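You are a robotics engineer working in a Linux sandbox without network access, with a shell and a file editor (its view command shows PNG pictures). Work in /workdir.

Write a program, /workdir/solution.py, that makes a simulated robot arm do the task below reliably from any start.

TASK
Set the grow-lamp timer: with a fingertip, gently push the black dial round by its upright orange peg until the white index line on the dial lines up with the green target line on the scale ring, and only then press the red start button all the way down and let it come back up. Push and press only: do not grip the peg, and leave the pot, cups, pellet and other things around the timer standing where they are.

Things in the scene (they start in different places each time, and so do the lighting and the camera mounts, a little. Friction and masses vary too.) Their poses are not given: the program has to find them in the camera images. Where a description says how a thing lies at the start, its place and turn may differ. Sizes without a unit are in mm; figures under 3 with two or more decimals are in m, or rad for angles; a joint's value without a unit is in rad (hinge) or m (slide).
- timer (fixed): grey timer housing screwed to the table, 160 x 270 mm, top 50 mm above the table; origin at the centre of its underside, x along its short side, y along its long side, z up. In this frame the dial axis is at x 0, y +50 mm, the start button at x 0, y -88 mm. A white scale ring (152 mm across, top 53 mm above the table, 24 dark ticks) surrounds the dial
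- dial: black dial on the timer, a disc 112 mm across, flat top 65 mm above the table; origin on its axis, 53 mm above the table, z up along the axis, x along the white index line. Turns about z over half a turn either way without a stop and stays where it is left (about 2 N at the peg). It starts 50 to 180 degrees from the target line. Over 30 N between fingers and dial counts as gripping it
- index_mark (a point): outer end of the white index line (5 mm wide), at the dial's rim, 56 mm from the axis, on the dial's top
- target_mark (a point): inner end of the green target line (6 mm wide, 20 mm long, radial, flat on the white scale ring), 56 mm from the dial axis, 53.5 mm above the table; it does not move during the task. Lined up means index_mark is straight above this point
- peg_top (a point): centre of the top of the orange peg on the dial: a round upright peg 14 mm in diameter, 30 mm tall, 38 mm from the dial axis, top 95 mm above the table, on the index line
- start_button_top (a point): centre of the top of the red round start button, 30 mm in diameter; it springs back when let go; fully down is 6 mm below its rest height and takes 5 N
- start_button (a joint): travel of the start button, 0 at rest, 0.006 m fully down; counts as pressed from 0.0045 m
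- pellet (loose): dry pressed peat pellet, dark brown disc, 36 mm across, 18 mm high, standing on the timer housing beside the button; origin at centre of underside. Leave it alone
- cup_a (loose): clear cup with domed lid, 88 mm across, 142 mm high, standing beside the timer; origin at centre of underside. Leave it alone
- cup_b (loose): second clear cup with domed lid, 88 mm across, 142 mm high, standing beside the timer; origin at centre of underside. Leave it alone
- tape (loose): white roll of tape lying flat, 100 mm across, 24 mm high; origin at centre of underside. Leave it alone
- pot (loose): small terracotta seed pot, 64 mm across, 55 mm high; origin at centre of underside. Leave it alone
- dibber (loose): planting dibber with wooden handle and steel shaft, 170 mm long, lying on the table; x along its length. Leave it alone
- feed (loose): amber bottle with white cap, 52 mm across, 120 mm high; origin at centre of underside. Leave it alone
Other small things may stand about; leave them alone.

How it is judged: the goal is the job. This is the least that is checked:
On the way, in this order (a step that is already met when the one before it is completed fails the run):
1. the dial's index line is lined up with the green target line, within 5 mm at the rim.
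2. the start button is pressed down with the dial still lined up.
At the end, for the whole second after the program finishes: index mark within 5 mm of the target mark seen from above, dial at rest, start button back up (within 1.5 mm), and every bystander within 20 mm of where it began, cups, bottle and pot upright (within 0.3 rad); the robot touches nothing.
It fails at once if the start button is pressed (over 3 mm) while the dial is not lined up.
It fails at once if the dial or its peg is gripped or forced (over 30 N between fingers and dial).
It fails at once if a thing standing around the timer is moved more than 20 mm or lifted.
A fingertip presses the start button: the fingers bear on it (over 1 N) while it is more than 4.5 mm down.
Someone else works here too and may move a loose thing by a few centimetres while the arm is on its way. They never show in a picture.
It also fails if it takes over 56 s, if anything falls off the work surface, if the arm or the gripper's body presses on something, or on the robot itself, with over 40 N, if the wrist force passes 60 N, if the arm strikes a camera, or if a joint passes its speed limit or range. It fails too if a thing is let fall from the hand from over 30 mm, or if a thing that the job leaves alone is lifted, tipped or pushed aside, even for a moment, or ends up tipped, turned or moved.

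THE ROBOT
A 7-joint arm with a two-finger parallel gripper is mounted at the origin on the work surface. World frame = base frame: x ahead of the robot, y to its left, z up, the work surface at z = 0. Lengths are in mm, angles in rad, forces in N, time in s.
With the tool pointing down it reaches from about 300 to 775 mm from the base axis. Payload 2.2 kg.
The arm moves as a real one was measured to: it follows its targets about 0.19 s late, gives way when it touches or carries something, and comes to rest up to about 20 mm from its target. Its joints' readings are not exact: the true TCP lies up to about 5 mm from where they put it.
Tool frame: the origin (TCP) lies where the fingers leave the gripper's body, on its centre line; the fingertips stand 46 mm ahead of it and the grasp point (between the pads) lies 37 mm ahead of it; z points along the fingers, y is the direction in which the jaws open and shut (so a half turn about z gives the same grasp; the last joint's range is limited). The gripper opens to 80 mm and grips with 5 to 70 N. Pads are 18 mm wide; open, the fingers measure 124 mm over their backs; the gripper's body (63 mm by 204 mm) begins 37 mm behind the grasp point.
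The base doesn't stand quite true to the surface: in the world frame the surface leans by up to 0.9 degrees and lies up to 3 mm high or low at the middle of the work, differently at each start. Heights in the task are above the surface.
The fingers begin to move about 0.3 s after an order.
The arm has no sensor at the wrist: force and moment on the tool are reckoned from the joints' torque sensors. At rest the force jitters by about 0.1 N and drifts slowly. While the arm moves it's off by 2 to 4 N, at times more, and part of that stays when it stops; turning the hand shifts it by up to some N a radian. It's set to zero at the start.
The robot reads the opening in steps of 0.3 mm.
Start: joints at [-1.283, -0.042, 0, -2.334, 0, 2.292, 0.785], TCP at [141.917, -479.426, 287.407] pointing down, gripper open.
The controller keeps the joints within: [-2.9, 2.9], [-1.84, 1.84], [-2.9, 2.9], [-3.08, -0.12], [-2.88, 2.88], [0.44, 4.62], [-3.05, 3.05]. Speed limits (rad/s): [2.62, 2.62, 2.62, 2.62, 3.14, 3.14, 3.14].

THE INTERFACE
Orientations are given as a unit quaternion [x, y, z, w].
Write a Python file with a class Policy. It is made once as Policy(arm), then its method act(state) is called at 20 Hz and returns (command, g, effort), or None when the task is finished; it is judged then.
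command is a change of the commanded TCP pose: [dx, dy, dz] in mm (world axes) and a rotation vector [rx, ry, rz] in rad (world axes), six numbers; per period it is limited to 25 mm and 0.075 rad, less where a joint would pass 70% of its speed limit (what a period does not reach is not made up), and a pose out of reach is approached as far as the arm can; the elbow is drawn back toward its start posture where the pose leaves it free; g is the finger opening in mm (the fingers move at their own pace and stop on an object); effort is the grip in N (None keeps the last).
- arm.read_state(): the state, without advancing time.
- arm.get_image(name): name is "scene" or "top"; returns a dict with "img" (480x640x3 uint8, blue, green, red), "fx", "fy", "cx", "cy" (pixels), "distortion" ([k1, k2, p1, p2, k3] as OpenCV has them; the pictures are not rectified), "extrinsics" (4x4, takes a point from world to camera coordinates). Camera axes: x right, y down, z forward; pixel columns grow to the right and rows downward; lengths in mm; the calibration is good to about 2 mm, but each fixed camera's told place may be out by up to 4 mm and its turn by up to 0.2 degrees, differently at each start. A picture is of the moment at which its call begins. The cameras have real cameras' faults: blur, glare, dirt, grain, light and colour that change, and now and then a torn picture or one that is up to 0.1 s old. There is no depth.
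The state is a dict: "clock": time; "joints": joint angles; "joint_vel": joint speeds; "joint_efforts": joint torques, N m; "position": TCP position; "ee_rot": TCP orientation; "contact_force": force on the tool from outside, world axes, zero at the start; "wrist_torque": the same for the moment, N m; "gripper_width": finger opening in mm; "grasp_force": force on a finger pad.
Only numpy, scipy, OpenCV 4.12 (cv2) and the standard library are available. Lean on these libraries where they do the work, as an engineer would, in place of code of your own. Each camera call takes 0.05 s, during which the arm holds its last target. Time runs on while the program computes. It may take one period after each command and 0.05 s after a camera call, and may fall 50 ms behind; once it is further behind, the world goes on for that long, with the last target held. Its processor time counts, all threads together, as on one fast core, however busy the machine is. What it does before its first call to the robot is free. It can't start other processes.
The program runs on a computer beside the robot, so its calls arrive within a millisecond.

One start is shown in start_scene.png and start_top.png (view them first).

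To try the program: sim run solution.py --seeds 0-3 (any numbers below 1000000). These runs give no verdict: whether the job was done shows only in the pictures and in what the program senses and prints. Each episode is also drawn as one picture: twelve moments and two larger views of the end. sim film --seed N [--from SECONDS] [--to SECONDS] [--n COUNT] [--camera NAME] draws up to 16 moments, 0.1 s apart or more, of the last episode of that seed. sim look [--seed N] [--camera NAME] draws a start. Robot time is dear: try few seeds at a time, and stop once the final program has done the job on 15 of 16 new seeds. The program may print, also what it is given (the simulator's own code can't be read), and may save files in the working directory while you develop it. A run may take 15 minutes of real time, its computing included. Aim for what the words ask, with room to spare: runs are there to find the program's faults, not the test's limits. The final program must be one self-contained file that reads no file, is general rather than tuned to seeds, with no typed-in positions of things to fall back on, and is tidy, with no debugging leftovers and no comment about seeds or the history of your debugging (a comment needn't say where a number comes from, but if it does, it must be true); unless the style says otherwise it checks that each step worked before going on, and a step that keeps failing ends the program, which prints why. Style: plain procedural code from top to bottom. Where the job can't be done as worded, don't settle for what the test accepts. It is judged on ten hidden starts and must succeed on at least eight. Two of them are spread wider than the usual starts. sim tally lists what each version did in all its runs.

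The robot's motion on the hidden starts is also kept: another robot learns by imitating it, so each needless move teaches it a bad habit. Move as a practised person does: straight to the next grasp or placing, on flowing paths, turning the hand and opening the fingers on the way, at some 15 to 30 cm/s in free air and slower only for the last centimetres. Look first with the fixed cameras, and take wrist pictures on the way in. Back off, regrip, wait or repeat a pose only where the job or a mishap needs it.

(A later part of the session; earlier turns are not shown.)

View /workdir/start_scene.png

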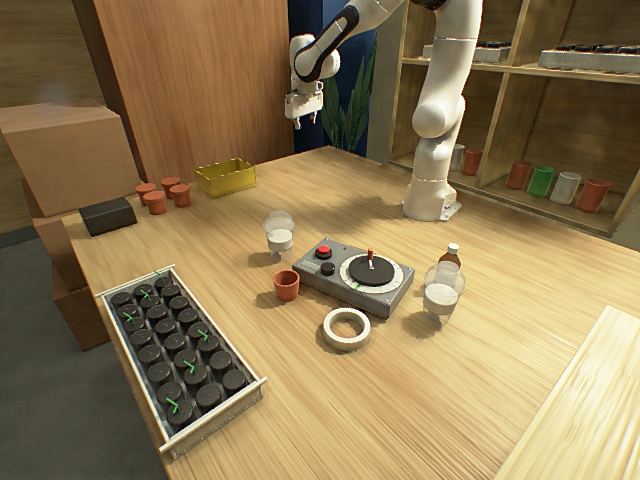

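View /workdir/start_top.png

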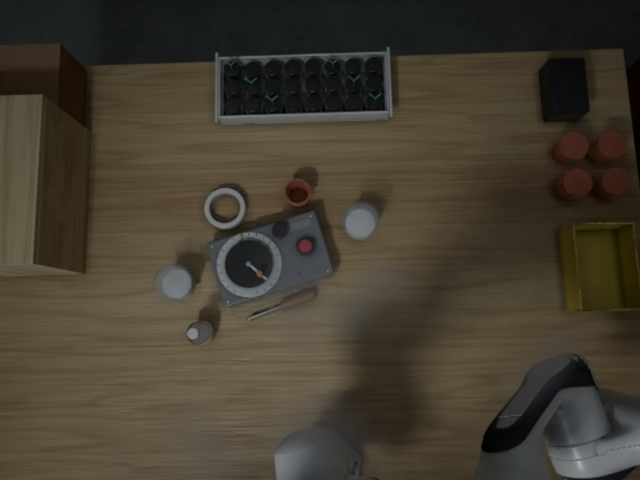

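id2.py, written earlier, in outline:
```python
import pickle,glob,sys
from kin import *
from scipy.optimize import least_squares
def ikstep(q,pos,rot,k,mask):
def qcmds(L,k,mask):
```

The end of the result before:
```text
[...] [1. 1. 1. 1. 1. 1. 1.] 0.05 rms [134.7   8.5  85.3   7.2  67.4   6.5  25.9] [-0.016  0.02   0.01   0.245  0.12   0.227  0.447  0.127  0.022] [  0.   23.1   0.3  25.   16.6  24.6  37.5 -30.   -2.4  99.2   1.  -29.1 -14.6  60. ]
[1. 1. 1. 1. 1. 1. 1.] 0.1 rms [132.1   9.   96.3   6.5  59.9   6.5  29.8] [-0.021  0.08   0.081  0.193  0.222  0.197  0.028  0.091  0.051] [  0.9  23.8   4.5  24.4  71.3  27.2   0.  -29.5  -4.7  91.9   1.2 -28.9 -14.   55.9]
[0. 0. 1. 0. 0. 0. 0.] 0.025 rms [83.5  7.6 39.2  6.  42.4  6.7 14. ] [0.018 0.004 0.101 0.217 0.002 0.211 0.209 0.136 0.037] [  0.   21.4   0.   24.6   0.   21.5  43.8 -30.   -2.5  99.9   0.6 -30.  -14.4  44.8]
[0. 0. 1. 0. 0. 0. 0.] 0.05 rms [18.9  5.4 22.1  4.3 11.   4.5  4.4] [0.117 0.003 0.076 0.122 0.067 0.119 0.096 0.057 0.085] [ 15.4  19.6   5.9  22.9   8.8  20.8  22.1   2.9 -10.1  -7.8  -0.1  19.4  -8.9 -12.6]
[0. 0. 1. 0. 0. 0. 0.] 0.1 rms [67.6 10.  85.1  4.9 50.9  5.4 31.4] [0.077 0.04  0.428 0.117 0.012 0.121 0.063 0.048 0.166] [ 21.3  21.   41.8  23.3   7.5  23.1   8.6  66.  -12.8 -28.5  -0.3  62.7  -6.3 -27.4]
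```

```bash
cd /workdir; cat > id3.py <<'E'
from id2 import *
f=sys.argv[1]
L=pickle.load(open(f,'rb'))['log']
t=np.array([l['clock'] for l in L]);Q=np.array([l['joints'] for l in L])
w=np.array([np.linalg.norm(l['contact_force'])<4.5 and l['tag']!='press' for l in L])&((t<5.4)|(t>8.5))
Js=np.array([fk(q)[2]*np.array([1,1,1,200,200,200])[:,None] for q in Q])
best=None
for k in (.035,.042,.05,.06):
    Qc=qcmds(L,k,np.array([0,0,1,0,0,0,0.]))
    print(k,(1000*(Qc[:-4:20,2]-Q[4::20,2])).round())
q=Q0.copy();Qc=[]
for i,l in enumerate(L):
    for it in range(6):
        p,R,J=fk(q); e=np.r_[l['cmd']-p,(Rotation.from_quat(l['crot'])*R.inv()).as_rotvec()]
        Ji=np.linalg.pinv(J); N=np.eye(7)-Ji@J; j=min(i+4,len(L)-1); q=q+Ji@e+N[:,2]/N[2,2]*(Q[j,2]+.011*np.tanh(L[j]['joint_vel'][2]/.01)-q[2])
    Qc.append(q)
Qc=np.array(Qc)
x0=np.r_[.03,.05,[.11]*7,[12,18,11,20,13,19,22],[0]*7]
r=least_squares(lambda x:np.r_[np.einsum('nij,nj->ni',Js,simq(t,Qc,x,Q[0])-Q)[w].ravel(),(x-x0)/np.r_[[.02]*9,[2]*14]],x0,loss='soft_l1',f_scale=1,max_nfev=25,x_scale=np.r_[[.01]*9,[2]*14],bounds=(np.r_[-.03,[.002]*8,[0]*7,[-30]*7],100))
print('rms',np.sqrt((r.fun[:-23].reshape(-1,6)**2).mean(0)).round(1),r.x[:9],r.x[9:].round(1))
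E
OMP_NUM_THREADS=1 python3 id3.py data/run_5694.pkl & OMP_NUM_THREADS=1 python3 id3.py data/run_5210.pkl >o2; wait; cat o2
```

```text
0.035 [ 0. 16. 34.  5. 46. 77. 99. 87. 75. 93. 69. 55. 49. 46. 45.]
0.042 [  0.  12.  10. -37.   4.  31.  54.  47.  38.  54.  42.  35.  34.  34.  32.]
0.05 [  0.   8. -16. -80. -38. -13.  14.  13.   8.  25.  23.  22.  26.  28.  26.]
0.06 [   0.    4.  -46. -127.  -81.  -55.  -22.  -16.  -17.    2.   11.   15.   22.   26.   24.]
rms [2.5 2.5 2.4 1.1 1.4 1. ] [0.07  0.008 0.083 0.185 0.088 0.164 0.082 0.144 0.101] [ 5.8 10.9  6.6 15.2 21.5 16.2 27.5 -1.9 -9.2  5.5  0.2 -0.  -4.2 -1.5]
0.035 [ 0. 14. 31.  1. 35. 62. 83. 59. 53. 66. 57. 46. 43. 41. 39.]
0.042 [  0.  11.  12. -38.  -4.  19.  40.  21.  19.  30.  33.  28.  29.  30.  28.]
0.05 [  0.   8. -10. -78. -42. -21.   2. -11. -10.   3.  16.  17.  22.  25.  23.]
0.06 [   0.    4.  -34. -122.  -82.  -60.  -34.  -39.  -33.  -19.    6.   11.   19.   23.   22.]
rms [1.  1.3 1.6 1.2 0.9 1. ] [0.113 0.005 0.05  0.132 0.059 0.11  0.048 0.094 0.064] [ 3.6 16.7  3.8 20.  16.  14.3 22.7 -1.8 -7.6  5.1  1.9  1.1 -8.9 -1.6]
```

```bash
cd /workdir; cat > solution.py <<'E'
"""Set the grow-lamp timer: push the dial round by its peg, then press the start button.

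The timer is found by fitting a drawn model of it to both cameras' pictures. The flat
side of the shut fingers pushes the peg, the hand turning with the dial so that the peg
cannot slide off. The scene camera follows the dial meanwhile, and checks it once more
before the button is pressed.

Lengths are in mm and angles in rad. A hand pose is [x, y, z, yaw, tilt]: the place of the
fingertips, the bearing of the hand's long axis, and how far that end of it is raised.
"""
from types import SimpleNamespace

import cv2
import numpy as np
from scipy.interpolate import BPoly
from scipy.ndimage import gaussian_filter1d
from scipy.optimize import least_squares
from scipy.spatial.transform import Rotation

# The timer: heights above the table, radii, and distances from the dial's axis.
HOUSING_Z, RING_Z, DIAL_Z, PEG_Z, BEZEL_Z, BUTTON_Z = 50, 53, 65, 95, 60, 72
RING_R, DIAL_R, HUB_R, PEG_R, BEZEL_R, BUTTON_R = 76, 56, 5, 7, 22, 15
PEG_ORBIT, BUTTON_ORBIT, BUTTON_TRAVEL = 38, 138, 6
HOUSING, RING, GREEN, DIAL, LINE, PEG, BEZEL, BUTTON = PARTS = range(8)

# The arm: modified DH rows (a, d, alpha), and how it follows its targets.
LINKS = [(0, 333, 0), (0, 0, -np.pi / 2), (0, 316, np.pi / 2), (82.5, 0, np.pi / 2),
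         (-82.5, 384, -np.pi / 2), (0, 0, np.pi / 2), (88, 0, np.pi / 2)]
FLANGE_TO_TCP, TCP_TO_TIP, FINGER_HALF_WIDTH = 173, 46, 9
PERIOD, LAG, WRIST_RANGE = 0.05, 0.21, 2.8
DEAD_BAND = np.array([8, 15, 8, 17, 13, 16, 22]) * 1e-3
GAIN_P, GAIN_I, GAIN_FRICTION, GAIN_AIM = 0.8, 2.0, 8.0, 1.5

# The job.
PUSH_Z, CLEAR_Z = 81, 130               # fingertip heights: at the peg, and well over it
RUN_UP = 0.33                           # the fingers come down this far behind the peg
MAX_TILT = np.radians(18)
TRAVEL_SPEED, PRESS_SPEED = 290, 22     # mm/s
TURN_SPEED, CREEP_SPEED = 0.8, 0.08     # rad/s
JAM_FORCE, PRESS_FORCE = 15, 9          # N
LINED_UP = 3 / DIAL_R
ATTEMPTS = 4

UP = np.array([0.0, 0.0, 1.0])


class StepFailed(Exception):
    """A step cannot be done; the message says why."""


def unit(bearing):
    return np.stack([np.cos(bearing), np.sin(bearing), np.zeros_like(bearing)], -1)


def wrap(angle):
    return (angle + np.pi) % (2 * np.pi) - np.pi


# ---------------------------------------------------------------- drawing the model

def project(cam, points):
    pose = cam["extrinsics"]
    matrix = np.array([[cam["fx"], 0, cam["cx"]], [0, cam["fy"], cam["cy"]], [0, 0, 1]])
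    local = points.reshape(-1, 3) @ pose[:3, :3].T + pose[:3, 3]
    pixels, _ = cv2.projectPoints(local, np.zeros(3), np.zeros(3), matrix, cam["distortion"])
    return pixels.reshape(points.shape[:-1] + (2,)).astype(np.float32)


def cylinder(centre, radius, *heights):
    circle = centre + radius * unit(np.linspace(0, 2 * np.pi, 32, endpoint=False))
    return np.vstack([circle + z * UP for z in heights])


def radial_line(centre, bearing, inner, outer, width, z):
    along, across = unit(bearing), unit(bearing + np.pi / 2) * width / 2
    return centre + z * UP + [r * along + s * across for r in (inner, outer) for s in (-1, 1)]


def pointer_shapes(centre, index):
    return [(LINE, radial_line(centre, index, 0, DIAL_R, 5, DIAL_Z)),
            (LINE, cylinder(centre, HUB_R, DIAL_Z)),
            (PEG, cylinder(centre + PEG_ORBIT * unit(index), PEG_R, DIAL_Z, PEG_Z))]


def timer_shapes(centre, button, target, index):
    seat = centre + BUTTON_ORBIT * unit(button)
    return [(RING, cylinder(centre, RING_R, RING_Z)),
            (GREEN, radial_line(centre, target, DIAL_R, RING_R, 6, RING_Z + 0.5)),
            (BEZEL, cylinder(seat, BEZEL_R, HOUSING_Z, BEZEL_Z)),
            (BUTTON, cylinder(seat, BUTTON_R, BEZEL_Z, BUTTON_Z)),
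            (DIAL, cylinder(centre, DIAL_R, RING_Z + 1, DIAL_Z))] + pointer_shapes(centre, index)


def box_round(cam, solids):
    x, y, w, h = cv2.boundingRect(project(cam, np.vstack(solids)))
    return x - 4, y - 4, w + 8, h + 8


def crop(cam, box):
    x, y, w, h = box
    return cam["img"][y:y + h, x:x + w].astype(np.float32)


def draw(cam, box, shapes, parts):
    """Paint convex shapes in order; return the share of each pixel that each part covers."""
    x, y, w, h = box
    fine = 4
    canvas = np.zeros((h * fine, w * fine), np.uint8)
    for part, points in shapes:
        corners = (project(cam, points) - (x, y) + 0.5) * fine - 0.5
        cv2.fillConvexPoly(canvas, cv2.convexHull(np.rint(16 * corners).astype(np.int32)), part, shift=4)
    layers = [cv2.resize(255 * np.uint8(canvas == part), (w, h), interpolation=cv2.INTER_AREA) for part in parts]
    return np.dstack(layers).astype(np.float32) / 255


def silhouette(cam, box, solids):
    return draw(cam, box, [(1, points) for points in solids], [1])[..., 0] > 0.5


# ---------------------------------------------------------------- finding the timer

def steady_picture(arm, name):
    """The median of three pictures, which drops a torn one and some of the grain."""
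    shots = [arm.get_image(name) for _ in range(3)]
    a, b, c = (shot["img"] for shot in shots)
    return dict(shots[0], img=np.maximum(np.minimum(a, b), np.minimum(np.maximum(a, b), c)))


def find_ring(cam, low, high):
    """Search a plan view between two corners for a black disc in a white ring."""
    step, half = 3.0, 28
    square = np.float32([[0, 0], [100, 0], [100, 100], [0, 100]])
    corners = np.c_[low + step * square, np.full(4, (RING_Z + DIAL_Z) / 2)]
    warp = cv2.getPerspectiveTransform(square, project(cam, corners))
    size = tuple(int(n) for n in (high - low) / step)
    plan = cv2.warpPerspective(cam["img"][..., 0], warp, size, flags=cv2.INTER_LINEAR | cv2.WARP_INVERSE_MAP)
    radius = step * np.hypot(*np.mgrid[-half:half + 1, -half:half + 1])
    template = np.interp(radius, [DIAL_R - 2, DIAL_R + 2, RING_R - 2, RING_R + 2], [0, 255, 255, 100])
    _, score, _, at = cv2.minMaxLoc(cv2.matchTemplate(plan, np.uint8(template), cv2.TM_CCOEFF_NORMED))
    return np.r_[low + step * (np.array(at) + half), 0], score


def find_bearings(cam, centre):
    """Rough bearings of the red button, the green line and the index line from the axis."""
    bearings = np.radians(np.arange(0, 360, 2.0))

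    def colours(radii, z):
        pixels = project(cam, centre + np.multiply.outer(radii, unit(bearings)) + z * UP)
        return cv2.remap(cam["img"], pixels, None, cv2.INTER_LINEAR).mean(0).T + 5

    def peak(values, width):
        narrow, wide = (gaussian_filter1d(values, w, mode="wrap") for w in (width, 5 * width))
        return bearings[np.argmax(narrow - wide)]

    b, g, r = colours(BUTTON_ORBIT + np.array([-6, 0, 6]), BUTTON_Z)
    button = peak((r - 2 * g + b) / (r + g + b), 2)
    b, g, r = colours([62, 65, 68, 71], RING_Z)
    target = peak((2 * g - r - b) / g, 1)
    line = colours([14, 18, 22, 26], DIAL_Z)[1]
    b, g, r = colours(PEG_ORBIT + np.array([-3, 3]), PEG_Z - 3)
    return np.array([button, target, peak(line + r - b, 1.5)])


def fit_timer(cam, centre, bearings):
    """Refine the axis and the bearings until the drawn timer matches the picture."""
    region = [cylinder(centre, RING_R + 6, HOUSING_Z, RING_Z),
              cylinder(centre + BUTTON_ORBIT * unit(bearings[0]), BEZEL_R, BEZEL_Z, BUTTON_Z)]
    box = box_round(cam, region)
    mask = silhouette(cam, box, region)

    def detail(img, blur):
        return (cv2.GaussianBlur(img, None, blur) - 0.8 * cv2.GaussianBlur(img, None, 3))[mask]

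    def moved(by):
        return centre + [by[0], by[1], 0], bearings + by[2:] / [BUTTON_ORBIT, DIAL_R, PEG_ORBIT]

    def misfit(by):
        axis, angles = moved(by)
        layers = detail(draw(cam, box, timer_shapes(axis, *angles), PARTS), 0.9)
        paints = np.linalg.solve(layers.T @ layers + 1e-3 * np.eye(len(PARTS)), layers.T @ seen)
        return (layers @ paints - seen).ravel()

    def slopes(by):
        return np.transpose([misfit(by + d / 2) - misfit(by - d / 2) for d in np.eye(5)])

    seen = detail(crop(cam, box), 0.6)
    seen /= seen.std()
    fit = least_squares(misfit, np.zeros(5), slopes, loss="soft_l1", f_scale=0.5, x_scale=4, ftol=2e-3, max_nfev=6)
    return moved(fit.x)


def triangulate(cams, centres):
    """Join the cameras' views of the axis, taking the table to be near z = 0."""
    rows, values = [2 * UP[None]], [[0.0]]
    for cam, centre in zip(cams, centres):
        ray = np.linalg.inv(cam["extrinsics"])[:3, 3] - centre - DIAL_Z * UP
        across = np.eye(3) - np.outer(ray, ray) / (ray @ ray)
        rows.append(across)
        values.append(across @ centre)
    return np.linalg.lstsq(np.vstack(rows), np.concatenate(values), rcond=None)[0]


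def locate_timer(arm):
    for _ in range(ATTEMPTS):
        top, scene = steady_picture(arm, "top"), steady_picture(arm, "scene")
        top_centre, score = find_ring(top, np.array([200, -500]), np.array([900, 500]))
        if score > 0.5:
            break
    else:
        raise StepFailed("the top camera shows no dial")
    top_centre, bearings = fit_timer(top, top_centre, find_bearings(top, top_centre))
    scene_centre, _ = find_ring(scene, top_centre[:2] - 115, top_centre[:2] + 115)
    scene_centre, scene_bearings = fit_timer(scene, scene_centre, bearings)
    button, target, index = bearings
    print("DEV", top_centre, scene_centre - top_centre, np.degrees(bearings), np.degrees(scene_bearings - bearings))
    return SimpleNamespace(centre=triangulate([top, scene], [top_centre, scene_centre]),
                           button=button, target=target, index=index,
                           view=dial_view(scene, scene_centre),
                           offset=np.zeros(3), doubt=np.diag([16.0, 16.0, 0.0]))


# ---------------------------------------------------------------- reading the dial

def dial_view(cam, centre):
    """Draw how the scene camera would see the dial's top at every second degree."""
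    face = cylinder(centre, DIAL_R - 3, DIAL_Z)
    box = box_round(cam, [face])
    bearings = np.radians(np.arange(0, 360, 2.0))
    paints = np.float32([[1, 1, 1], [0, 0.25, 0.75]])
    looks = [cv2.GaussianBlur(draw(cam, box, pointer_shapes(centre, a), [LINE, PEG]) @ paints, None, 0.8)
             for a in bearings]
    return SimpleNamespace(centre=centre, box=box, face=silhouette(cam, box, [face]),
                           bearings=bearings, looks=np.array(looks))


def hand_solids(state):
    """Blocks a little larger than the shut fingers and the gripper's body."""
    turn = Rotation.from_quat(state["ee_rot"])
    blocks = [(15, 23, 0, TCP_TO_TIP + 5), (35, 107, -70, 5), (55, 55, -200, -55)]
    return [state["position"] + turn.apply([(i * x, j * y, z) for i in (-1, 1) for j in (-1, 1) for z in zs])
            for x, y, *zs in blocks]


def read_dial(arm, timer):
    """Take a picture; return the state then, and the index line's bearing and its spread."""
    state = arm.read_state()
    cam, view = arm.get_image("scene"), timer.view
    shift = (view.centre - timer.centre + timer.offset) * [1, 1, 0]
    mask = view.face & ~silhouette(cam, view.box, [solid + shift for solid in hand_solids(state)])
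    if mask.sum() < 60:
        return state, None, None

    # Light and shade that change slowly over the dial are taken out of picture and model.
    v, u = np.argwhere(mask).T / 50
    shade = np.linalg.qr(np.float32([np.ones_like(u), u, v, u * u, u * v, v * v]).T)[0]
    stack = np.concatenate([cv2.GaussianBlur(crop(cam, view.box), None, 0.5)[None], view.looks])[:, mask]
    stack = (stack - shade @ (shade.T @ stack)).reshape(len(stack), -1)
    seen, looks = stack[0], stack[1:]
    match = looks @ seen / (np.linalg.norm(looks, axis=1) * np.linalg.norm(seen) + 1e-6)

    best = np.argmax(match)
    before, top, after = match.take([best - 1, best, best + 1], mode="wrap")
    bend = 2 * top - before - after
    if top < 0.3 or bend <= 0:
        return state, None, None
    step = view.bearings[1]
    spread = step * np.sqrt(30 * (1 - top ** 2) / (top * bend * len(seen)))
    state["dev"] = (top, mask.sum())
    return state, view.bearings[best] + step * (after - before) / (2 * bend), spread


# ---------------------------------------------------------------- moving the hand

def hand_rotation(pose):
    return Rotation.from_euler("xzyz", [np.pi, np.pi / 2, -pose[4], pose[3]])


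def fingertip(state):
    return state["position"] + Rotation.from_quat(state["ee_rot"]).apply(TCP_TO_TIP * UP)


def jacobian(joints):
    """Fingertip speed and turning rate per joint speed."""
    frame, axes, origins = np.eye(4), [], []
    for (a, d, alpha), angle in zip(LINKS, joints):
        ca, sa, c, s = np.cos(alpha), np.sin(alpha), np.cos(angle), np.sin(angle)
        frame = frame @ [[c, -s, 0, a], [s * ca, c * ca, -sa, -d * sa], [s * sa, c * sa, ca, d * ca], [0, 0, 0, 1]]
        axes.append(frame[:3, 2])
        origins.append(frame[:3, 3])
    tip = origins[-1] + (FLANGE_TO_TCP + TCP_TO_TIP) * axes[-1]
    return np.hstack([np.cross(axes, tip - origins), axes]).T


def start_servo(arm):
    state = arm.read_state()
    turn = Rotation.from_quat(state["ee_rot"])
    jaws = turn.apply([0, 1, 0])
    pose = np.r_[fingertip(state), np.arctan2(jaws[1], jaws[0]), 0]
    return SimpleNamespace(arm=arm, pose=pose, times=[state["clock"] - PERIOD], poses=[pose],
                           sent_place=state["position"], sent_turn=turn, friction=np.zeros(7), trim=np.zeros(6))


def limited(vector, length):
    return vector * length / max(np.linalg.norm(vector), length)


def steer(servo, pose, pressing=False):
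    """The command that makes the hand follow `pose`, making up for the joints' friction."""
    state = servo.arm.read_state()
    now = state["clock"]
    dt = max(now - servo.times[-1], PERIOD)
    turn = hand_rotation(pose)
    speed = np.r_[pose[:3] - servo.pose[:3], (turn * hand_rotation(servo.pose).inv()).as_rotvec()] / dt
    servo.pose = pose
    servo.times = servo.times[-20:] + [now]
    servo.poses = servo.poses[-20:] + [pose]

    due = np.array([np.interp(now - LAG, servo.times, values) for values in np.transpose(servo.poses)])
    error = np.r_[limited(due[:3] - fingertip(state), 8),
                  limited((hand_rotation(due) * Rotation.from_quat(state["ee_rot"]).inv()).as_rotvec(), 0.03)]
    if pressing:
        error[2] = 0
    slowness = 1 / (1 + (np.linalg.norm(speed[:3]) / 60) ** 2)
    servo.trim = np.clip(servo.trim + GAIN_I * slowness * error * dt, -TRIM_LIMIT, TRIM_LIMIT)

    # Each joint trails its target by a dead band, so the target leads the way it is to turn.
    jac = jacobian(state["joints"])
    inverse = np.linalg.pinv(jac)
    elbow_drift = (inverse @ jac - np.eye(7))[2] * state["joints"][2]
    joint_speed = inverse @ (speed + GAIN_AIM * error) + elbow_drift
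    servo.friction = np.clip(servo.friction + GAIN_FRICTION * joint_speed * dt, -DEAD_BAND, DEAD_BAND)

    lead = GAIN_P * error + servo.trim + jac @ servo.friction
    turn = Rotation.from_rotvec(lead[3:]) * turn
    move = limited(pose[:3] + lead[:3] - turn.apply(TCP_TO_TIP * UP) - servo.sent_place, 24.9)
    twist = limited((turn * servo.sent_turn.inv()).as_rotvec(), 0.0749)
    servo.sent_place = servo.sent_place + move
    servo.sent_turn = Rotation.from_rotvec(twist) * servo.sent_turn
    return np.r_[move, twist], 0.0, 20.0


TRIM_LIMIT = np.array([12, 12, 12, 0.03, 0.03, 0.03])


def glide(servo, waypoints, speed=TRAVEL_SPEED):
    """Follow the Bezier curve from the present pose over `waypoints`, easing in and out."""
    fractions = np.linspace(0, 1, 200)
    path = BPoly(np.array([servo.pose, *waypoints])[:, None], [0, 1])(fractions)
    length = np.r_[0, np.cumsum(np.linalg.norm(np.diff(path, axis=0) * [1, 1, 1, 220, 220], axis=1))]
    pace = np.sin(np.pi / 2 * np.interp(fractions, [0, 0.25, 0.6, 1], [0, 1, 1, 0]))
    duration = max(length[-1] / (speed * pace.mean()), 0.1 * np.sqrt(length[-1]))
    covered = np.cumsum(pace) / pace.sum() * length[-1]
    begun, done = servo.times[-1], 0
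    while done < 1:
        done = (servo.arm.read_state()["clock"] - begun) / duration
        at = np.interp(done, fractions, covered)
        yield steer(servo, np.array([np.interp(at, length, values) for values in path.T]))


def choose_yaw(servo, place, bearing, sweep=0.0):
    """The nearest yaw along `bearing`, either end first, from which the wrist can turn by `sweep`.

    Also returns the yaw at which the last joint is in mid-range with the hand at `place`.
    """
    swing = np.arctan2(place[1], place[0]) - np.arctan2(servo.pose[1], servo.pose[0])
    middle = servo.pose[3] + servo.arm.read_state()["joints"][6] + swing
    yaws = middle + wrap(bearing - middle) + np.pi * np.arange(-1, 2)
    excess = np.maximum(abs(yaws + sweep / 2 - middle) + abs(sweep) / 2 - WRIST_RANGE, 0)
    return yaws[np.argmin(abs(yaws - servo.pose[3]) + 20 * excess)], middle


def raised(pose, z):
    return np.r_[pose[:2], z, pose[3:]]


# ---------------------------------------------------------------- the job

def pushing_pose(timer, stroke, bearing):
    """The pose in which the side of the fingers touches the peg when that stands at `bearing`."""
    place = (timer.centre - timer.offset + PEG_ORBIT * unit(bearing) + PUSH_Z * UP
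             - (PEG_R + FINGER_HALF_WIDTH) * unit(bearing + stroke.sense * np.pi / 2))
    yaw = np.clip(bearing + stroke.yaw_offset, stroke.middle - WRIST_RANGE, stroke.middle + WRIST_RANGE)
    # Away from the button the hand overhangs the housing: its outer end is raised over what stands there.
    tilt = MAX_TILT * np.clip(0.75 - np.cos(bearing - timer.button), 0, 1)
    return np.r_[place, yaw, tilt * np.cos(stroke.yaw_offset)]


def gap_to_peg(timer, stroke, state, bearing):
    """How far the fingers are from a peg at `bearing`, and the direction in which they face it."""
    side = Rotation.from_quat(state["ee_rot"]).apply([1, 0, 0])
    facing = side * np.sign(side @ unit(bearing + stroke.sense * np.pi / 2))
    peg = timer.centre - timer.offset + PEG_ORBIT * unit(bearing) + PEG_Z * UP
    return (peg - fingertip(state)) @ facing - PEG_R - FINGER_HALF_WIDTH, facing


def learn_offset(timer, gap, facing, variance):
    """Kalman update of the offset between cameras and arm, from a gap that is truly zero."""
    timer.doubt = timer.doubt + np.diag([0.1, 0.1, 0])
    total = facing @ timer.doubt @ facing + variance
    if gap ** 2 < 9 * total:
        gain = timer.doubt @ facing / total
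        timer.offset = timer.offset + gain * gap
        timer.doubt = timer.doubt - np.outer(gain, facing @ timer.doubt)


def reach_behind_peg(servo, timer):
    sweep = wrap(timer.target - timer.index)
    sense = np.sign(sweep)
    start = timer.index - sense * RUN_UP
    yaw, middle = choose_yaw(servo, timer.centre, start, sweep + sense * RUN_UP)
    stroke = SimpleNamespace(sense=sense, bearing=start, first=timer.index, last=timer.index + sweep,
                             yaw_offset=yaw - start, middle=middle)
    goal = pushing_pose(timer, stroke, start)
    height = max(servo.pose[2], CLEAR_Z + 30)
    yield from glide(servo, [raised((servo.pose + goal) / 2, height), raised(goal, height), goal])
    return stroke


def push_peg(servo, timer, stroke):
    """Push round, slowing as the fingers near the place where the dial is lined up."""
    arm = servo.arm
    rest_force = arm.read_state()["contact_force"]
    rate, count = 0.0, 0
    while True:
        count += 1
        if count % 3 == 0:
            state, index, spread = read_dial(arm, timer)
            if index is not None:
                index = stroke.bearing + wrap(index - stroke.bearing)
                gap, facing = gap_to_peg(timer, stroke, state, index)
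                if stroke.sense * (index - stroke.first) > 0.08:
                    learn_offset(timer, gap, facing, 0.5 + (PEG_ORBIT * spread) ** 2 + (1.5 * rate) ** 2)
                print("DEV t %.2f ref %.1f idx %.1f sp %.1f gap %.1f" % (state["clock"], *np.degrees([stroke.bearing - stroke.last, index - stroke.last, spread]), gap), timer.offset[:2].round(1), "%.2f %d" % state["dev"])

        state = arm.read_state()
        if np.linalg.norm(state["contact_force"] - rest_force) > JAM_FORCE:
            print("The fingers met too much resistance and let go of the peg.")
            return
        left = stroke.sense * (stroke.last - stroke.bearing)
        if left < 0.6:
            left = gap_to_peg(timer, stroke, state, stroke.last)[0] / PEG_ORBIT - LAG * rate
        if left <= 0 or stroke.sense * (stroke.bearing - stroke.last) > RUN_UP:
            return
        dt = state["clock"] - servo.times[-1]
        rate = min(TURN_SPEED, rate + 2.5 * dt, CREEP_SPEED + 1.6 * left)
        stroke.bearing += stroke.sense * rate * dt
        yield steer(servo, pushing_pose(timer, stroke, stroke.bearing))


def leave_for_button(servo, timer, stroke):
    """Draw back from the peg and arch over to the button, the hand lying across the housing."""
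    place = timer.centre - timer.offset + BUTTON_ORBIT * unit(timer.button)
    yaw, _ = choose_yaw(servo, place, timer.button + np.pi / 2)
    goal = np.r_[place + (BUTTON_Z + 16) * UP, yaw, 0]
    back = servo.pose - np.r_[10 * unit(stroke.bearing + stroke.sense * np.pi / 2), 0, 0]
    yield from glide(servo, [raised(back, back[2] + 5), raised(back, CLEAR_Z), raised(back, CLEAR_Z + 40),
                             raised(goal, CLEAR_Z + 20), raised(goal, CLEAR_Z), goal])


def check_dial(servo, timer):
    """Read the dial until two pictures agree."""
    readings = []
    for _ in range(10):
        _, index, spread = read_dial(servo.arm, timer)
        if index is not None and spread < LINED_UP:
            print("DEV check %.1f sp %.1f" % tuple(np.degrees([wrap(index - timer.target), spread])))
            for other in readings:
                if abs(wrap(other - index)) < LINED_UP / 2:
                    return index + wrap(other - index) / 2
            readings.append(index)
        yield steer(servo, servo.pose)
    raise StepFailed("the scene camera gives no clear reading of the dial")


def press_button(servo, timer):
    """Go down until the button is hard against its stop, then lift off. True if it was."""
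    arm, above = servo.arm, servo.pose
    rest_force = arm.read_state()["contact_force"][2]
    stop_z = timer.centre[2] + BUTTON_Z - BUTTON_TRAVEL
    heights, bottomed = [], False
    while not bottomed and servo.pose[2] > stop_z - 35:
        yield steer(servo, raised(above, servo.pose[2] - PRESS_SPEED * PERIOD), pressing=True)
        state = arm.read_state()
        heights.append(fingertip(state)[2])
        force = state["contact_force"][2] - rest_force
        bottomed = force > 2 * PRESS_FORCE or force > PRESS_FORCE and np.ptp(heights[-4:]) < 0.4
    print("DEV press z %.1f stop %.1f force %.1f" % (heights[-1], stop_z, force), (fingertip(state) - above[:3])[:2].round(1))
    yield from glide(servo, [raised(above, CLEAR_Z - 10)])
    return bottomed and abs(heights[-1] - stop_z) < 10


def set_timer(arm):
    timer = locate_timer(arm)
    servo = start_servo(arm)

    for _ in range(ATTEMPTS):
        stroke = yield from reach_behind_peg(servo, timer)
        yield from push_peg(servo, timer, stroke)
        yield from leave_for_button(servo, timer, stroke)
        timer.index = yield from check_dial(servo, timer)
        miss = abs(wrap(timer.index - timer.target))
        print(f"The index line is {miss * DIAL_R:.1f} mm from the target line.")
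        if miss < LINED_UP:
            break
    else:
        raise StepFailed("the dial would not line up, so the button was not pressed")

    for _ in range(2):
        if (yield from press_button(servo, timer)):
            print("The start button was pressed to its stop and let go.")
            return
    raise StepFailed("the button's stop was not felt where it should be")


class Policy:
    def __init__(self, arm):
        cv2.setNumThreads(1)
        self.commands = set_timer(arm)

    def act(self, state):
        try:
            return next(self.commands, None)
        except StepFailed as reason:
            print(f"Stopped: {reason}.")
            return None
E
cat > fake.py <<'E'
import solution as S, numpy as np, sys
from id2 import *
from types import SimpleNamespace as NS
class Arm:
    def __init__(s,rng):
        s.D=rng.uniform(.06,.11); s.T2=rng.uniform(.8,1.25)*np.array([.09,.14,.09,.13,.09,.11,.1]); s.T1=.02
        s.d=np.array([8,16,8,19,16,17,24])*1e-3*rng.uniform(.65,1.35,7); s.off=np.array([0,-7,0,0,0,-5,0])*1e-3
        s.q=Q0.copy(); s.qc=Q0.copy(); s.f=Q0.copy(); s.t=0; s.H=[(-1,Q0),(0,Q0)]; s.p,s.R,_=fk(Q0); s.F=np.zeros(3); s.log=[]
    def adv(s):
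        T=np.array([h[0] for h in s.H[-12:]]);U=np.array([h[1] for h in s.H[-12:]])
        J=fk(s.q)[2]; ext=(J[:3].T@s.F)/np.array([300,230,300,170,60,60,30])/1000
        for k in range(5):
            s.t+=.01; u=np.array([np.interp(s.t-s.D,T,U[:,j]) for j in range(7)])
            s.f+=(u-s.f)*.4; e=s.f-s.q-s.off+ext; s.q=s.q+(e-np.clip(e,-s.d,s.d))*(1-np.exp(-.01/s.T2))
    def step(s,c):
        s.p=s.p+c[:3]; s.R=Rotation.from_rotvec(c[3:])*s.R
        old=s.qc; s.qc=ikstep(s.qc,s.p,s.R,.05,np.array([0,0,1,0,0,0,0.])); s.H+=[(s.t+1e-4,old),(s.t+.05,s.qc)]; s.adv()
    def read_state(s):
        p,R,_=fk(s.q); return dict(clock=s.t,joints=s.q.copy(),position=p,ee_rot=R.as_quat(),contact_force=np.zeros(3))
def rd(arm,t): arm.adv(); return None,None,None
S.read_dial=rd
def ep(seed):
    rng=np.random.default_rng(seed); a=Arm(rng); yaw=rng.uniform(-.8,.8)
    tg=yaw+rng.uniform(-1,1); ix=yaw+np.pi+rng.uniform(-1,1)
    T=NS(centre=np.array([rng.uniform(440,620),rng.uniform(-150,250),0]),button=yaw-np.pi/2,target=tg,index=ix,offset=np.zeros(3))
    sv=S.start_servo(a); o={}; C=[]
    def run(g,cb=None):
        try:
            while True:
                c=next(g)[0]; a.step(c); C.append(c); cb and cb()
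        except StopIteration as e: return e.value
    tip=lambda:S.fingertip(a.read_state())
    st=run(S.reach_behind_peg(sv,T)); t1=a.t
    E=[];G=[];q7=[]
    def cb():
        p=tip()-T.centre; E.append((np.hypot(*p[:2])-41.2,p[2]-81)); q7.append(abs(a.q[6]))
        g,f=S.gap_to_peg(T,st,a.read_state(),st.last); G.append(g)
        a.F=-2*f*0 if len(E)<12 else -2*S.unit(st.bearing+st.sense*np.pi/2)
    n0=len(C);run(S.push_peg(sv,T,st),cb); t2=a.t; a.F=np.zeros(3); n1=len(C)
    E=np.array(E[5:]); G=[G[-1]]
    def cb2():
        if tip()[2]<97 and len(G)<20: G.append(S.gap_to_peg(T,st,a.read_state(),st.last)[0])
    run(S.leave_for_button(sv,T,st),cb2); t3=a.t
    for k in range(22): a.step(S.steer(sv,S.raised(sv.pose,sv.pose[2]-1.1*(k>3)),True)[0])
    jit=np.sqrt((np.diff(np.array(C)[n0:n1,:3],axis=0)**2).sum(1).mean())
    return [abs(E[:,0]).max(),E[:,1].min(),E[:,1].max(),min(G),np.linalg.norm((tip()-sv.pose[:3])[:2]),max(q7),t1,t2-t1,t3-t2,jit]
def trial(kw):
    for k,v in kw.items(): setattr(S,k,v)
    R=np.array([ep(s) for s in range(10)])
    return kw,R
if __name__=='__main__':
    from multiprocessing import Pool
    np.set_printoptions(precision=1)
    base=dict(GAIN_P=.8,GAIN_I=2.,GAIN_FRICTION=8,GAIN_AIM=1.5)
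    V=[{},dict(GAIN_P=.4),dict(GAIN_P=1.2),dict(GAIN_I=1),dict(GAIN_I=3),dict(GAIN_FRICTION=4),dict(GAIN_FRICTION=16),dict(GAIN_AIM=0),dict(GAIN_AIM=.6),dict(GAIN_AIM=.3,GAIN_FRICTION=16),dict(GAIN_AIM=0,GAIN_FRICTION=30),dict(GAIN_FRICTION=0)]
    print('rad zmin zmax over btn q7 t1 t2 t3 jit')
    for kw,R in Pool(4).imap(trial,[{**base,**v} for v in V]): print(list(kw.values()),R.mean(0),abs(R).max(0),R[:,3].std().round(2))
E
OMP_NUM_THREADS=1 python3 fake.py
```

```text
rad zmin zmax over btn q7 t1 t2 t3 jit
multiprocessing.pool.RemoteTraceback: 
"""
Traceback (most recent call last):
  File "/workdir/fake.py", line 49, in trial
    R=np.array([ep(s) for s in range(10)])
                ~~^^^
  File "/workdir/fake.py", line 33, in ep
    st=run(S.reach_behind_peg(sv,T)); t1=a.t
  File "/workdir/fake.py", line 30, in run
    c=next(g)[0]; a.step(c); C.append(c); cb and cb()
      ~~~~^^^
  File "/workdir/solution.py", line 415, in reach_behind_peg
    yield from glide(servo, [raised((servo.pose + goal) / 2, height), raised(goal, height), goal])
  File "/workdir/solution.py", line 357, in glide
    yield steer(servo, np.array([np.interp(at, length, values) for values in path.T]))
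          ~~~~~^^^^^^^^^^^^^^^^^^^^^^^^^^^^^^^^^^^^^^^^^^^^^^^^^^^^^^^^^^^^^^^^^^^^^^^
  File "/workdir/solution.py", line 312, in steer
    turn = hand_rotation(pose)
  File "/workdir/solution.py", line 275, in hand_rotation
    return Rotation.from_euler("xzyz", [np.pi, np.pi / 2, -pose[4], pose[3]])
           ~~~~~~~~~~~~~~~~~~~^^^^^^^^^^^^^^^^^^^^^^^^^^^^^^^^^^^^^^^^^^^^^^^
  File "scipy/spatial/transform/_rotation.pyx", line 1413, in scipy.spatial.transform._rotation.Rotation.from_euler
ValueError: Expected axis specification to be a non-empty string of upto 3 characters, got xzyz
"""

The above exception was the direct cause of the following exception:

Traceback (most recent call last):
  File "/workdir/fake.py", line 57, in <module>
    for kw,R in Pool(4).imap(trial,[{**base,**v} for v in V]): print(list(kw.values()),R.mean(0),abs(R).max(0),R[:,3].std().round(2))
                ~~~~~~~~~~~~^^^^^^^^^^^^^^^^^^^^^^^^^^^^^^^^^
ValueError: Expected axis specification to be a non-empty string of upto 3 characters, got xzyz
```

```bash
cd /workdir; sed -i 's|Rotation.from_euler("xzyz", .*|Rotation.from_euler("xz", [np.pi - pose[4], pose[3] + np.pi / 2])|' solution.py; python3 -c "
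import solution as S; print(S.hand_rotation([0,0,0,0,.3]).as_matrix().round(2))"; time OMP_NUM_THREADS=1 python3 fake.py
```

```text
[[ 0.    0.96  0.3 ]
 [ 1.   -0.   -0.  ]
 [ 0.    0.3  -0.96]]
rad zmin zmax over btn q7 t1 t2 t3 jit
[0.8, 2.0, 8, 1.5] [  3.8  -3.2   1.7 -36.7   0.7   1.9   4.3   4.4   2.    2.8] [  4.9   5.    3.1 179.    1.5   2.8   5.2   5.4   3.    4.1] 66.69
[0.4, 2.0, 8, 1.5] [  4.3  -4.    1.9 -20.9   0.7   1.9   4.3   4.4   2.    2.9] [  6.    6.5   3.3 179.    2.2   2.8   5.2   5.5   3.    3.9] 52.73
[1.2, 2.0, 8, 1.5] [  3.5  -3.    1.8 -36.5   0.9   1.9   4.3   4.4   2.    3. ] [  4.8   4.    3.6 178.    2.    2.8   5.2   5.4   3.    4. ] 66.48
[0.8, 1, 8, 1.5] [  3.7  -3.3   1.5 -51.    0.9   2.    4.3   4.4   1.9   2.8] [  5.4   4.3   4.3 178.3   2.2   2.8   5.2   5.3   3.    4.1] 73.89
[0.8, 3, 8, 1.5] [  3.8  -3.2   2.  -51.5   0.8   1.9   4.3   4.4   2.    2.9] [  5.8   5.4   3.9 179.5   2.    2.8   5.2   5.5   3.    3.9] 74.05
[0.8, 2.0, 4, 1.5] [  3.8  -3.4   2.4 -51.2   0.8   1.9   4.3   4.4   2.    2.3] [  4.9   4.9   4.3 178.8   1.7   2.8   5.2   5.4   3.    2.9] 73.98
[0.8, 2.0, 16, 1.5] [  4.   -3.1   1.8 -36.7   0.6   1.9   4.3   4.4   2.    3.7] [  5.7   5.    4.6 179.1   1.5   2.8   5.2   5.4   3.    5. ] 66.71
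[0.8, 2.0, 8, 0] [  4.   -3.2   2.  -36.6   1.4   1.9   4.3   4.4   2.    2.8] [  6.5   4.5   4.3 179.1   4.4   2.8   5.2   5.4   3.    4. ] 66.77
[0.8, 2.0, 8, 0.6] [  3.9  -3.3   1.9 -36.7   0.6   1.9   4.3   4.4   2.    2.7] [  5.5   4.8   4.2 179.    1.5   2.8   5.2   5.4   3.    4. ] 66.72
[0.8, 2.0, 16, 0.3] [  4.   -3.1   1.7 -36.7   0.8   1.9   4.3   4.4   2.    3.4] [  6.1   4.4   4.  179.1   1.6   2.8   5.2   5.4   3.    5.3] 66.73
[0.8, 2.0, 30, 0] [  4.1  -3.1   1.6 -36.5   1.2   1.9   4.3   4.4   2.    3.8] [  6.3   3.9   3.9 179.    2.8   2.8   5.2   5.4   3.    6.5] 66.83
[0.8, 2.0, 0, 1.5] [  5.9  -3.9   4.7 -72.1   2.3   1.9   4.3   4.4   1.9   1.2] [  7.3   5.2   7.5 186.1   5.    2.8   5.2   5.3   3.    1.6] 82.49

real	0m10.571s
user	0m40.107s
sys	0m0.097s
```

```bash
cd /workdir; sed -i 's/if tip()\[2\]<97 and len(G)<20/if tip()[2]<97 and a.t<t2+.9/; s/V=\[{}.*/V=[{},dict(GAIN_FRICTION=4),dict(GAIN_FRICTION=4,GAIN_I=1),dict(GAIN_FRICTION=5,GAIN_I=1.2,GAIN_AIM=1,GAIN_P=1),dict(GAIN_FRICTION=3,GAIN_I=1.2,GAIN_AIM=1.5,GAIN_P=1.2),dict(GAIN_FRICTION=5,GAIN_I=.6,GAIN_AIM=1.5,GAIN_P=1.),dict(GAIN_FRICTION=5,GAIN_I=1,GAIN_AIM=.6,GAIN_P=1.4)]/' fake.py; OMP_NUM_THREADS=1 python3 fake.py
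```

```text
rad zmin zmax over btn q7 t1 t2 t3 jit
[0.8, 2.0, 8, 1.5] [ 3.8 -3.2  1.7 -3.2  0.7  1.9  4.3  4.4  2.   2.8] [4.9 5.  3.1 6.4 1.5 2.8 5.2 5.4 3.  4.1] 1.4
[0.8, 2.0, 4, 1.5] [ 3.8 -3.4  2.4 -3.1  0.8  1.9  4.3  4.4  2.   2.3] [4.9 4.9 4.3 5.2 1.7 2.8 5.2 5.4 3.  2.9] 1.04
[0.8, 1, 4, 1.5] [ 3.6 -3.7  2.1 -3.   1.2  2.   4.3  4.5  1.9  2.2] [5.2 4.4 3.5 4.7 2.2 2.8 5.2 5.4 3.  3. ] 0.91
[1, 1.2, 5, 1] [ 3.5 -3.4  2.  -2.9  0.9  1.9  4.3  4.4  1.9  2.4] [4.8 4.5 4.  4.3 1.7 2.8 5.2 5.4 3.  3.2] 0.9
[1.2, 1.2, 3, 1.5] [ 3.5 -3.8  2.7 -2.8  1.4  1.9  4.3  4.4  1.9  2.4] [4.9 4.8 5.6 4.  2.8 2.8 5.2 5.5 3.  2.9] 0.69
[1.0, 0.6, 5, 1.5] [ 3.3 -3.5  1.8 -2.9  1.1  2.   4.3  4.5  1.9  2.4] [4.9 5.  4.2 4.6 2.4 2.8 5.2 5.5 3.  3.1] 0.96
[1.4, 1, 5, 0.6] [ 3.3 -3.5  1.9 -3.   1.3  1.9  4.3  4.5  1.9  2.7] [4.7 4.8 4.1 5.6 3.3 2.8 5.2 5.5 3.  3.5] 1.11
```

```bash
cd /workdir; sed -i 's/^GAIN_P, GAIN_I, GAIN_FRICTION, GAIN_AIM = .*/GAIN_P, GAIN_I, GAIN_FRICTION, GAIN_AIM = 1.0, 1.2, 5.0, 1.0/' solution.py
python3 - <<'E'
s=open('fake.py').read()
s=s.replace("t2=a.t; a.F=np.zeros(3); n1=len(C)","t2=a.t; n1=len(C); G0=G[-24::3]")
s=s.replace("    def cb2():\n","    def cb2():\n        if len(G)>1 and G[-1]>min(G)+.1: a.F=np.zeros(3)\n")
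s=s.replace("    jit=","    if VERB: print(np.round(G0,1),np.round(G,1))\n    jit=").replace("def rd(","VERB=0\ndef rd(")
open('fake.py','w').write(s)
E
python3 -c "
import fake; fake.VERB=1
for s in range(8): fake.ep(s)"
```

```text
[21.3 16.2 12.   8.7  6.   4.   2.5  1.3] [0.7 0.5 0.3 0.4 1.1 1.9 1.3 0.6]
[30.5 26.  21.5 15.5 13.   9.2  5.7  4.8] [ 2.  -0.7 -1.4 -1.2  0.2 -0.1 -0.2 -1.5 -0.5]
[24.7 20.2 14.8  8.9  6.3  4.4  2.3  1.1] [0.6 0.1 0.1 1.  2.4 1.3]
[26.8 21.7 17.1 10.5  8.   5.1  3.1  1.5] [0.6 0.4 0.3 0.3 0.4 1.3 2.9 3.2 4.4]
[22.4 19.4 14.3  9.4  6.7  4.4  2.4  1.1] [ 0.6  0.1 -0.1  0.1  0.2 -1.1 -1.6]
[23.6 18.  14.1 10.6  6.7  4.3  2.6  1.2] [ 0.7  0.3  0.1  0.3  0.8  0.1 -0.1 -0.5]
[23.4 18.8 15.8  9.2  6.9  5.6  3.8  2.3] [ 0.5  0.  -0.2 -0.  -0.1 -1.1 -1.4 -1.1]
[19.9 14.9 10.6  6.9  5.   5.8  2.7  1. ] [0.6 0.4 0.2 0.1 0.7 1.5 2.7 3.5 3.6]
```

```bash
cd /workdir; python3 - <<'E'
s=open('solution.py').read()
s=s.replace("np.r_[10 * unit(stroke","np.r_[12 * unit(stroke")
s=s.replace("""[raised(back, back[2] + 5), raised(back, CLEAR_Z), raised(back, CLEAR_Z + 40),
                             raised(goal, CLEAR_Z + 20), raised(goal, CLEAR_Z), goal]""","""[back, back, raised(back, CLEAR_Z + 10), raised(back, CLEAR_Z + 50),
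                             raised(goal, CLEAR_Z + 30), raised(goal, CLEAR_Z), goal]""")
open('solution.py','w').write(s)
E
cat > devtail.py <<'E'


import pickle, sys
_P=Policy; _steer=steer; _loc=locate_timer; _ss=start_servo; G={}
def steer(servo,pose,pressing=False):
    r=_steer(servo,pose,pressing); st=servo.arm.read_state()
    G['log'].append(dict(st,ref=pose,tip=fingertip(st),c=r[0],cmd=servo.sent_place,crot=servo.sent_turn.as_quat(),tag=sys._getframe(2 if sys._getframe(1).f_code.co_name=='glide' else 1).f_code.co_name,offset=G['timer'].offset))
    return r
def locate_timer(arm): G['timer']=_loc(arm); G['t0']=dict(vars(G['timer'])); G['t0'].pop('view'); return G['timer']
def start_servo(arm): G['servo']=_ss(arm); return G['servo']
class Rec:
    def __init__(s,a): s.a=a; s.read_state=a.read_state
    def get_image(s,n):
        st=s.a.read_state(); c=s.a.get_image(n); G['imgs'].append((n,st,c)); return c
class Policy:
    def __init__(s,arm):
        G.update(log=[],imgs=[]); s.arm=Rec(arm); s.p=_P(s.arm); s.g=s.run()
    def act(s,st): return next(s.g,None)
    def run(s):
        while (r:=s.p.act(None)) is not None: yield r
        print('DONE at %.1f'%s.arm.read_state()['clock'])
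        sv=G['servo']; T=G['timer']; p=sv.pose
        az=np.arctan2(p[1],p[0])-.55; g=np.r_[500*unit(az)[:2],230,p[3]-.55,0]
        yield from glide(sv,[raised(p,250),g],400)
        for _ in range(5): yield steer(sv,g)
        top=steady_picture(s.arm,'top'); c,_=find_ring(top,T.centre[:2]-120,T.centre[:2]+120)
        b=find_bearings(top,c); b[0]=T.button
        c,b=fit_timer(top,c,b)
        print('TRUTH miss deg %.2f (mm %.1f)  tgt change %.2f'%(np.degrees(wrap(b[2]-b[1])),56*wrap(b[2]-b[1]),np.degrees(wrap(b[1]-T.target))))
        pickle.dump(dict(log=G['log'],imgs=G['imgs'],t0=G['t0'],final=b),open('data/d_%d_%d.pkl'%tuple(T.centre[:2].round()),'wb'))
E
cat solution.py devtail.py > dev.py; sim run dev.py --seeds 1-2; ls data
```

```text
seed 1: ran (18.13 s, 0.23 s of it while the program computed)
  peaks (forces smoothed over 0.04 s; joint_speed as a share of its limit): {'wrist_N': 16.61, 'joint_speed': 0.34}
  printed:
    DEV [521.06004634  54.90883229   0.        ] [ 7.99226868 -5.63134995  0.        ] [288.9920772   53.19186622 213.21881633] [-0.81082106  0.41011159  0.0603876 ]
    DEV t 5.91 ref 161.9 idx 159.8 sp 0.9 gap 13.5 [0. 0.] 0.74 617
    DEV t 6.11 ref 152.7 idx 151.1 sp 1.0 gap 6.9 [-3.4  5. ] 0.74 580
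    DEV t 6.31 ref 143.6 idx 144.0 sp 1.0 gap 0.4 [-3.3  5.2] 0.84 535
    DEV t 6.51 ref 134.4 idx 144.6 sp 1.8 gap -0.4 [-3.5  5. ] 0.78 548
    DEV t 6.71 ref 125.2 idx 141.7 sp 1.1 gap -1.0 [-4.2  4.5] 0.79 610
    DEV t 6.91 ref 116.1 idx 129.2 sp 1.1 gap -0.8 [-4.7  4.2] 0.79 637
    DEV t 7.11 ref 106.9 idx 118.2 sp 1.0 gap -1.1 [-5.4  3.8] 0.79 666
    DEV t 7.31 ref 97.7 idx 108.3 sp 1.1 gap -0.7 [-5.8  3.7] 0.75 718
    DEV t 7.51 ref 88.6 idx 99.6 sp 0.9 gap -0.9 [-6.2  3.5] 0.64 763
    DEV t 7.71 ref 79.4 idx 89.0 sp 0.9 gap -0.3 [-6.3  3.5] 0.67 772
    DEV t 7.91 ref 70.2 idx 79.5 sp 0.9 gap 0.0 [-6.3  3.5] 0.67 778
    DEV t 8.11 ref 61.0 idx 70.0 sp 0.9 gap 0.4 [-6.2  3.5] 0.69 770
    DEV t 8.31 ref 51.9 idx 60.5 sp 1.1 gap 0.1 [-6.1  3.5] 0.65 747
    DEV t 8.51 ref 42.7 idx 51.3 sp 1.0 gap 0.1 [-6.1  3.5] 0.66 718
    DEV t 8.71 ref 33.5 idx 41.6 sp 0.8 gap 0.5 [-6.   3.4] 0.72 692
    DEV t 8.91 ref 24.6 idx 33.2 sp 0.7 gap 0.1 [-6.   3.4] 0.75 665
    DEV t 9.11 ref 17.1 idx 26.5 sp 0.8 gap 0.3 [-5.9  3.4] 0.72 647
    DEV t 9.31 ref 10.6 idx 22.8 sp 0.7 gap 0.2 [-5.8  3.3] 0.79 637
    DEV t 9.51 ref 5.3 idx 15.0 sp 0.6 gap 0.3 [-5.8  3.3] 0.80 595
    DEV t 9.71 ref 1.9 idx 8.3 sp 0.5 gap 0.4 [-5.7  3.1] 0.86 547
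    DEV t 9.91 ref -0.2 idx 2.7 sp 0.5 gap 0.1 [-5.7  3.1] 0.83 509
    DEV check -1.3 sp 0.4
    DEV check -1.3 sp 0.4
    The index line is 1.3 mm from the target line.
    DEV press z 66.6 stop 65.8 force 15.0 [0.2 1. ]
    The start button was pressed to its stop and let go.
    DONE at 14.4
    TRUTH miss deg -1.95 (mm -1.9)  tgt change -0.13
seed 2: ran (17.58 s, 0.23 s of it while the program computed)
  peaks (forces smoothed over 0.04 s; joint_speed as a share of its limit): {'wrist_N': 18.48, 'joint_speed': 0.33}
  printed:
    DEV [569.50706172  72.38992458   0.        ] [-4.4015092   6.57756272  0.        ] [256.93389423  30.51183131 184.60387947] [-0.45181337 -0.07332976  1.0426282 ]
    DEV t 5.26 ref 171.9 idx 154.4 sp 0.6 gap 11.0 [0. 0.] 0.89 721
    DEV t 5.46 ref 165.1 idx 154.3 sp 0.6 gap 14.1 [0. 0.] 0.90 759
    DEV t 5.66 ref 156.0 idx 154.2 sp 0.6 gap 8.8 [0. 0.] 0.90 740
    DEV t 5.86 ref 146.8 idx 147.8 sp 0.5 gap 4.5 [-0.4  3.9] 0.90 723
    DEV t 6.06 ref 137.6 idx 146.4 sp 0.5 gap 0.4 [-0.1  4.1] 0.91 748
    DEV t 6.26 ref 128.5 idx 141.4 sp 0.6 gap -0.1 [-0.2  4.1] 0.90 788
    DEV t 6.46 ref 119.3 idx 131.5 sp 0.5 gap -0.2 [-0.4  4.1] 0.90 795
    DEV t 6.66 ref 110.1 idx 121.2 sp 0.5 gap -0.1 [-0.4  4.1] 0.90 801
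    DEV t 6.86 ref 101.0 idx 112.3 sp 0.7 gap -0.5 [-0.8  4.1] 0.88 810
    DEV t 7.06 ref 91.8 idx 96.5 sp 0.5 gap -0.9 [-1.3  4.2] 0.90 761
    DEV t 7.26 ref 82.6 idx 91.0 sp 0.5 gap -0.7 [-1.7  4.3] 0.91 780
    DEV t 7.46 ref 73.4 idx 82.6 sp 0.6 gap -0.4 [-1.9  4.3] 0.88 761
    DEV t 7.66 ref 64.3 idx 69.9 sp 0.5 gap 0.2 [-1.8  4.3] 0.88 729
    DEV t 7.86 ref 55.1 idx 62.0 sp 0.5 gap -0.0 [-1.8  4.3] 0.90 704
    DEV t 8.06 ref 45.9 idx 53.1 sp 0.5 gap 0.1 [-1.8  4.3] 0.86 668
    DEV t 8.26 ref 36.8 idx 46.5 sp 0.6 gap 0.1 [-1.8  4.3] 0.80 645
    DEV t 8.46 ref 27.6 idx 41.9 sp 0.6 gap -0.0 [-1.8  4.3] 0.80 623
    DEV t 8.66 ref 18.5 idx 33.5 sp 0.5 gap 0.2 [-1.8  4.2] 0.78 504
    DEV t 8.86 ref 11.2 idx 23.6 sp 0.4 gap 0.2 [-1.7  4.2] 0.88 363
    DEV t 9.06 ref 5.8 idx 16.1 sp 0.5 gap 0.1 [-1.7  4.1] 0.91 224
    DEV t 9.26 ref 2.7 idx 4.3 sp 0.4 gap 0.3 [-1.7  4. ] 0.88 285
    DEV check 0.1 sp 0.5
    DEV check 0.1 sp 0.5
    The index line is 0.1 mm from the target line.
    DEV press z 66.5 stop 65.9 force 15.1 [0.8 1.3]
    The start button was pressed to its stop and let go.
    DONE at 13.9
    TRUTH miss deg 0.52 (mm 0.5)  tgt change -0.02
seed 1 drawn, picture: /workdir/pics/film_6_1.png
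seed 2 drawn, picture: /workdir/pics/film_6_2.png
2 run
cap_1799213816870112.pkl
cap_1799213816917382.pkl
d_525_52.pkl
d_567_75.pkl
run_5210.pkl
run_5694.pkl
```

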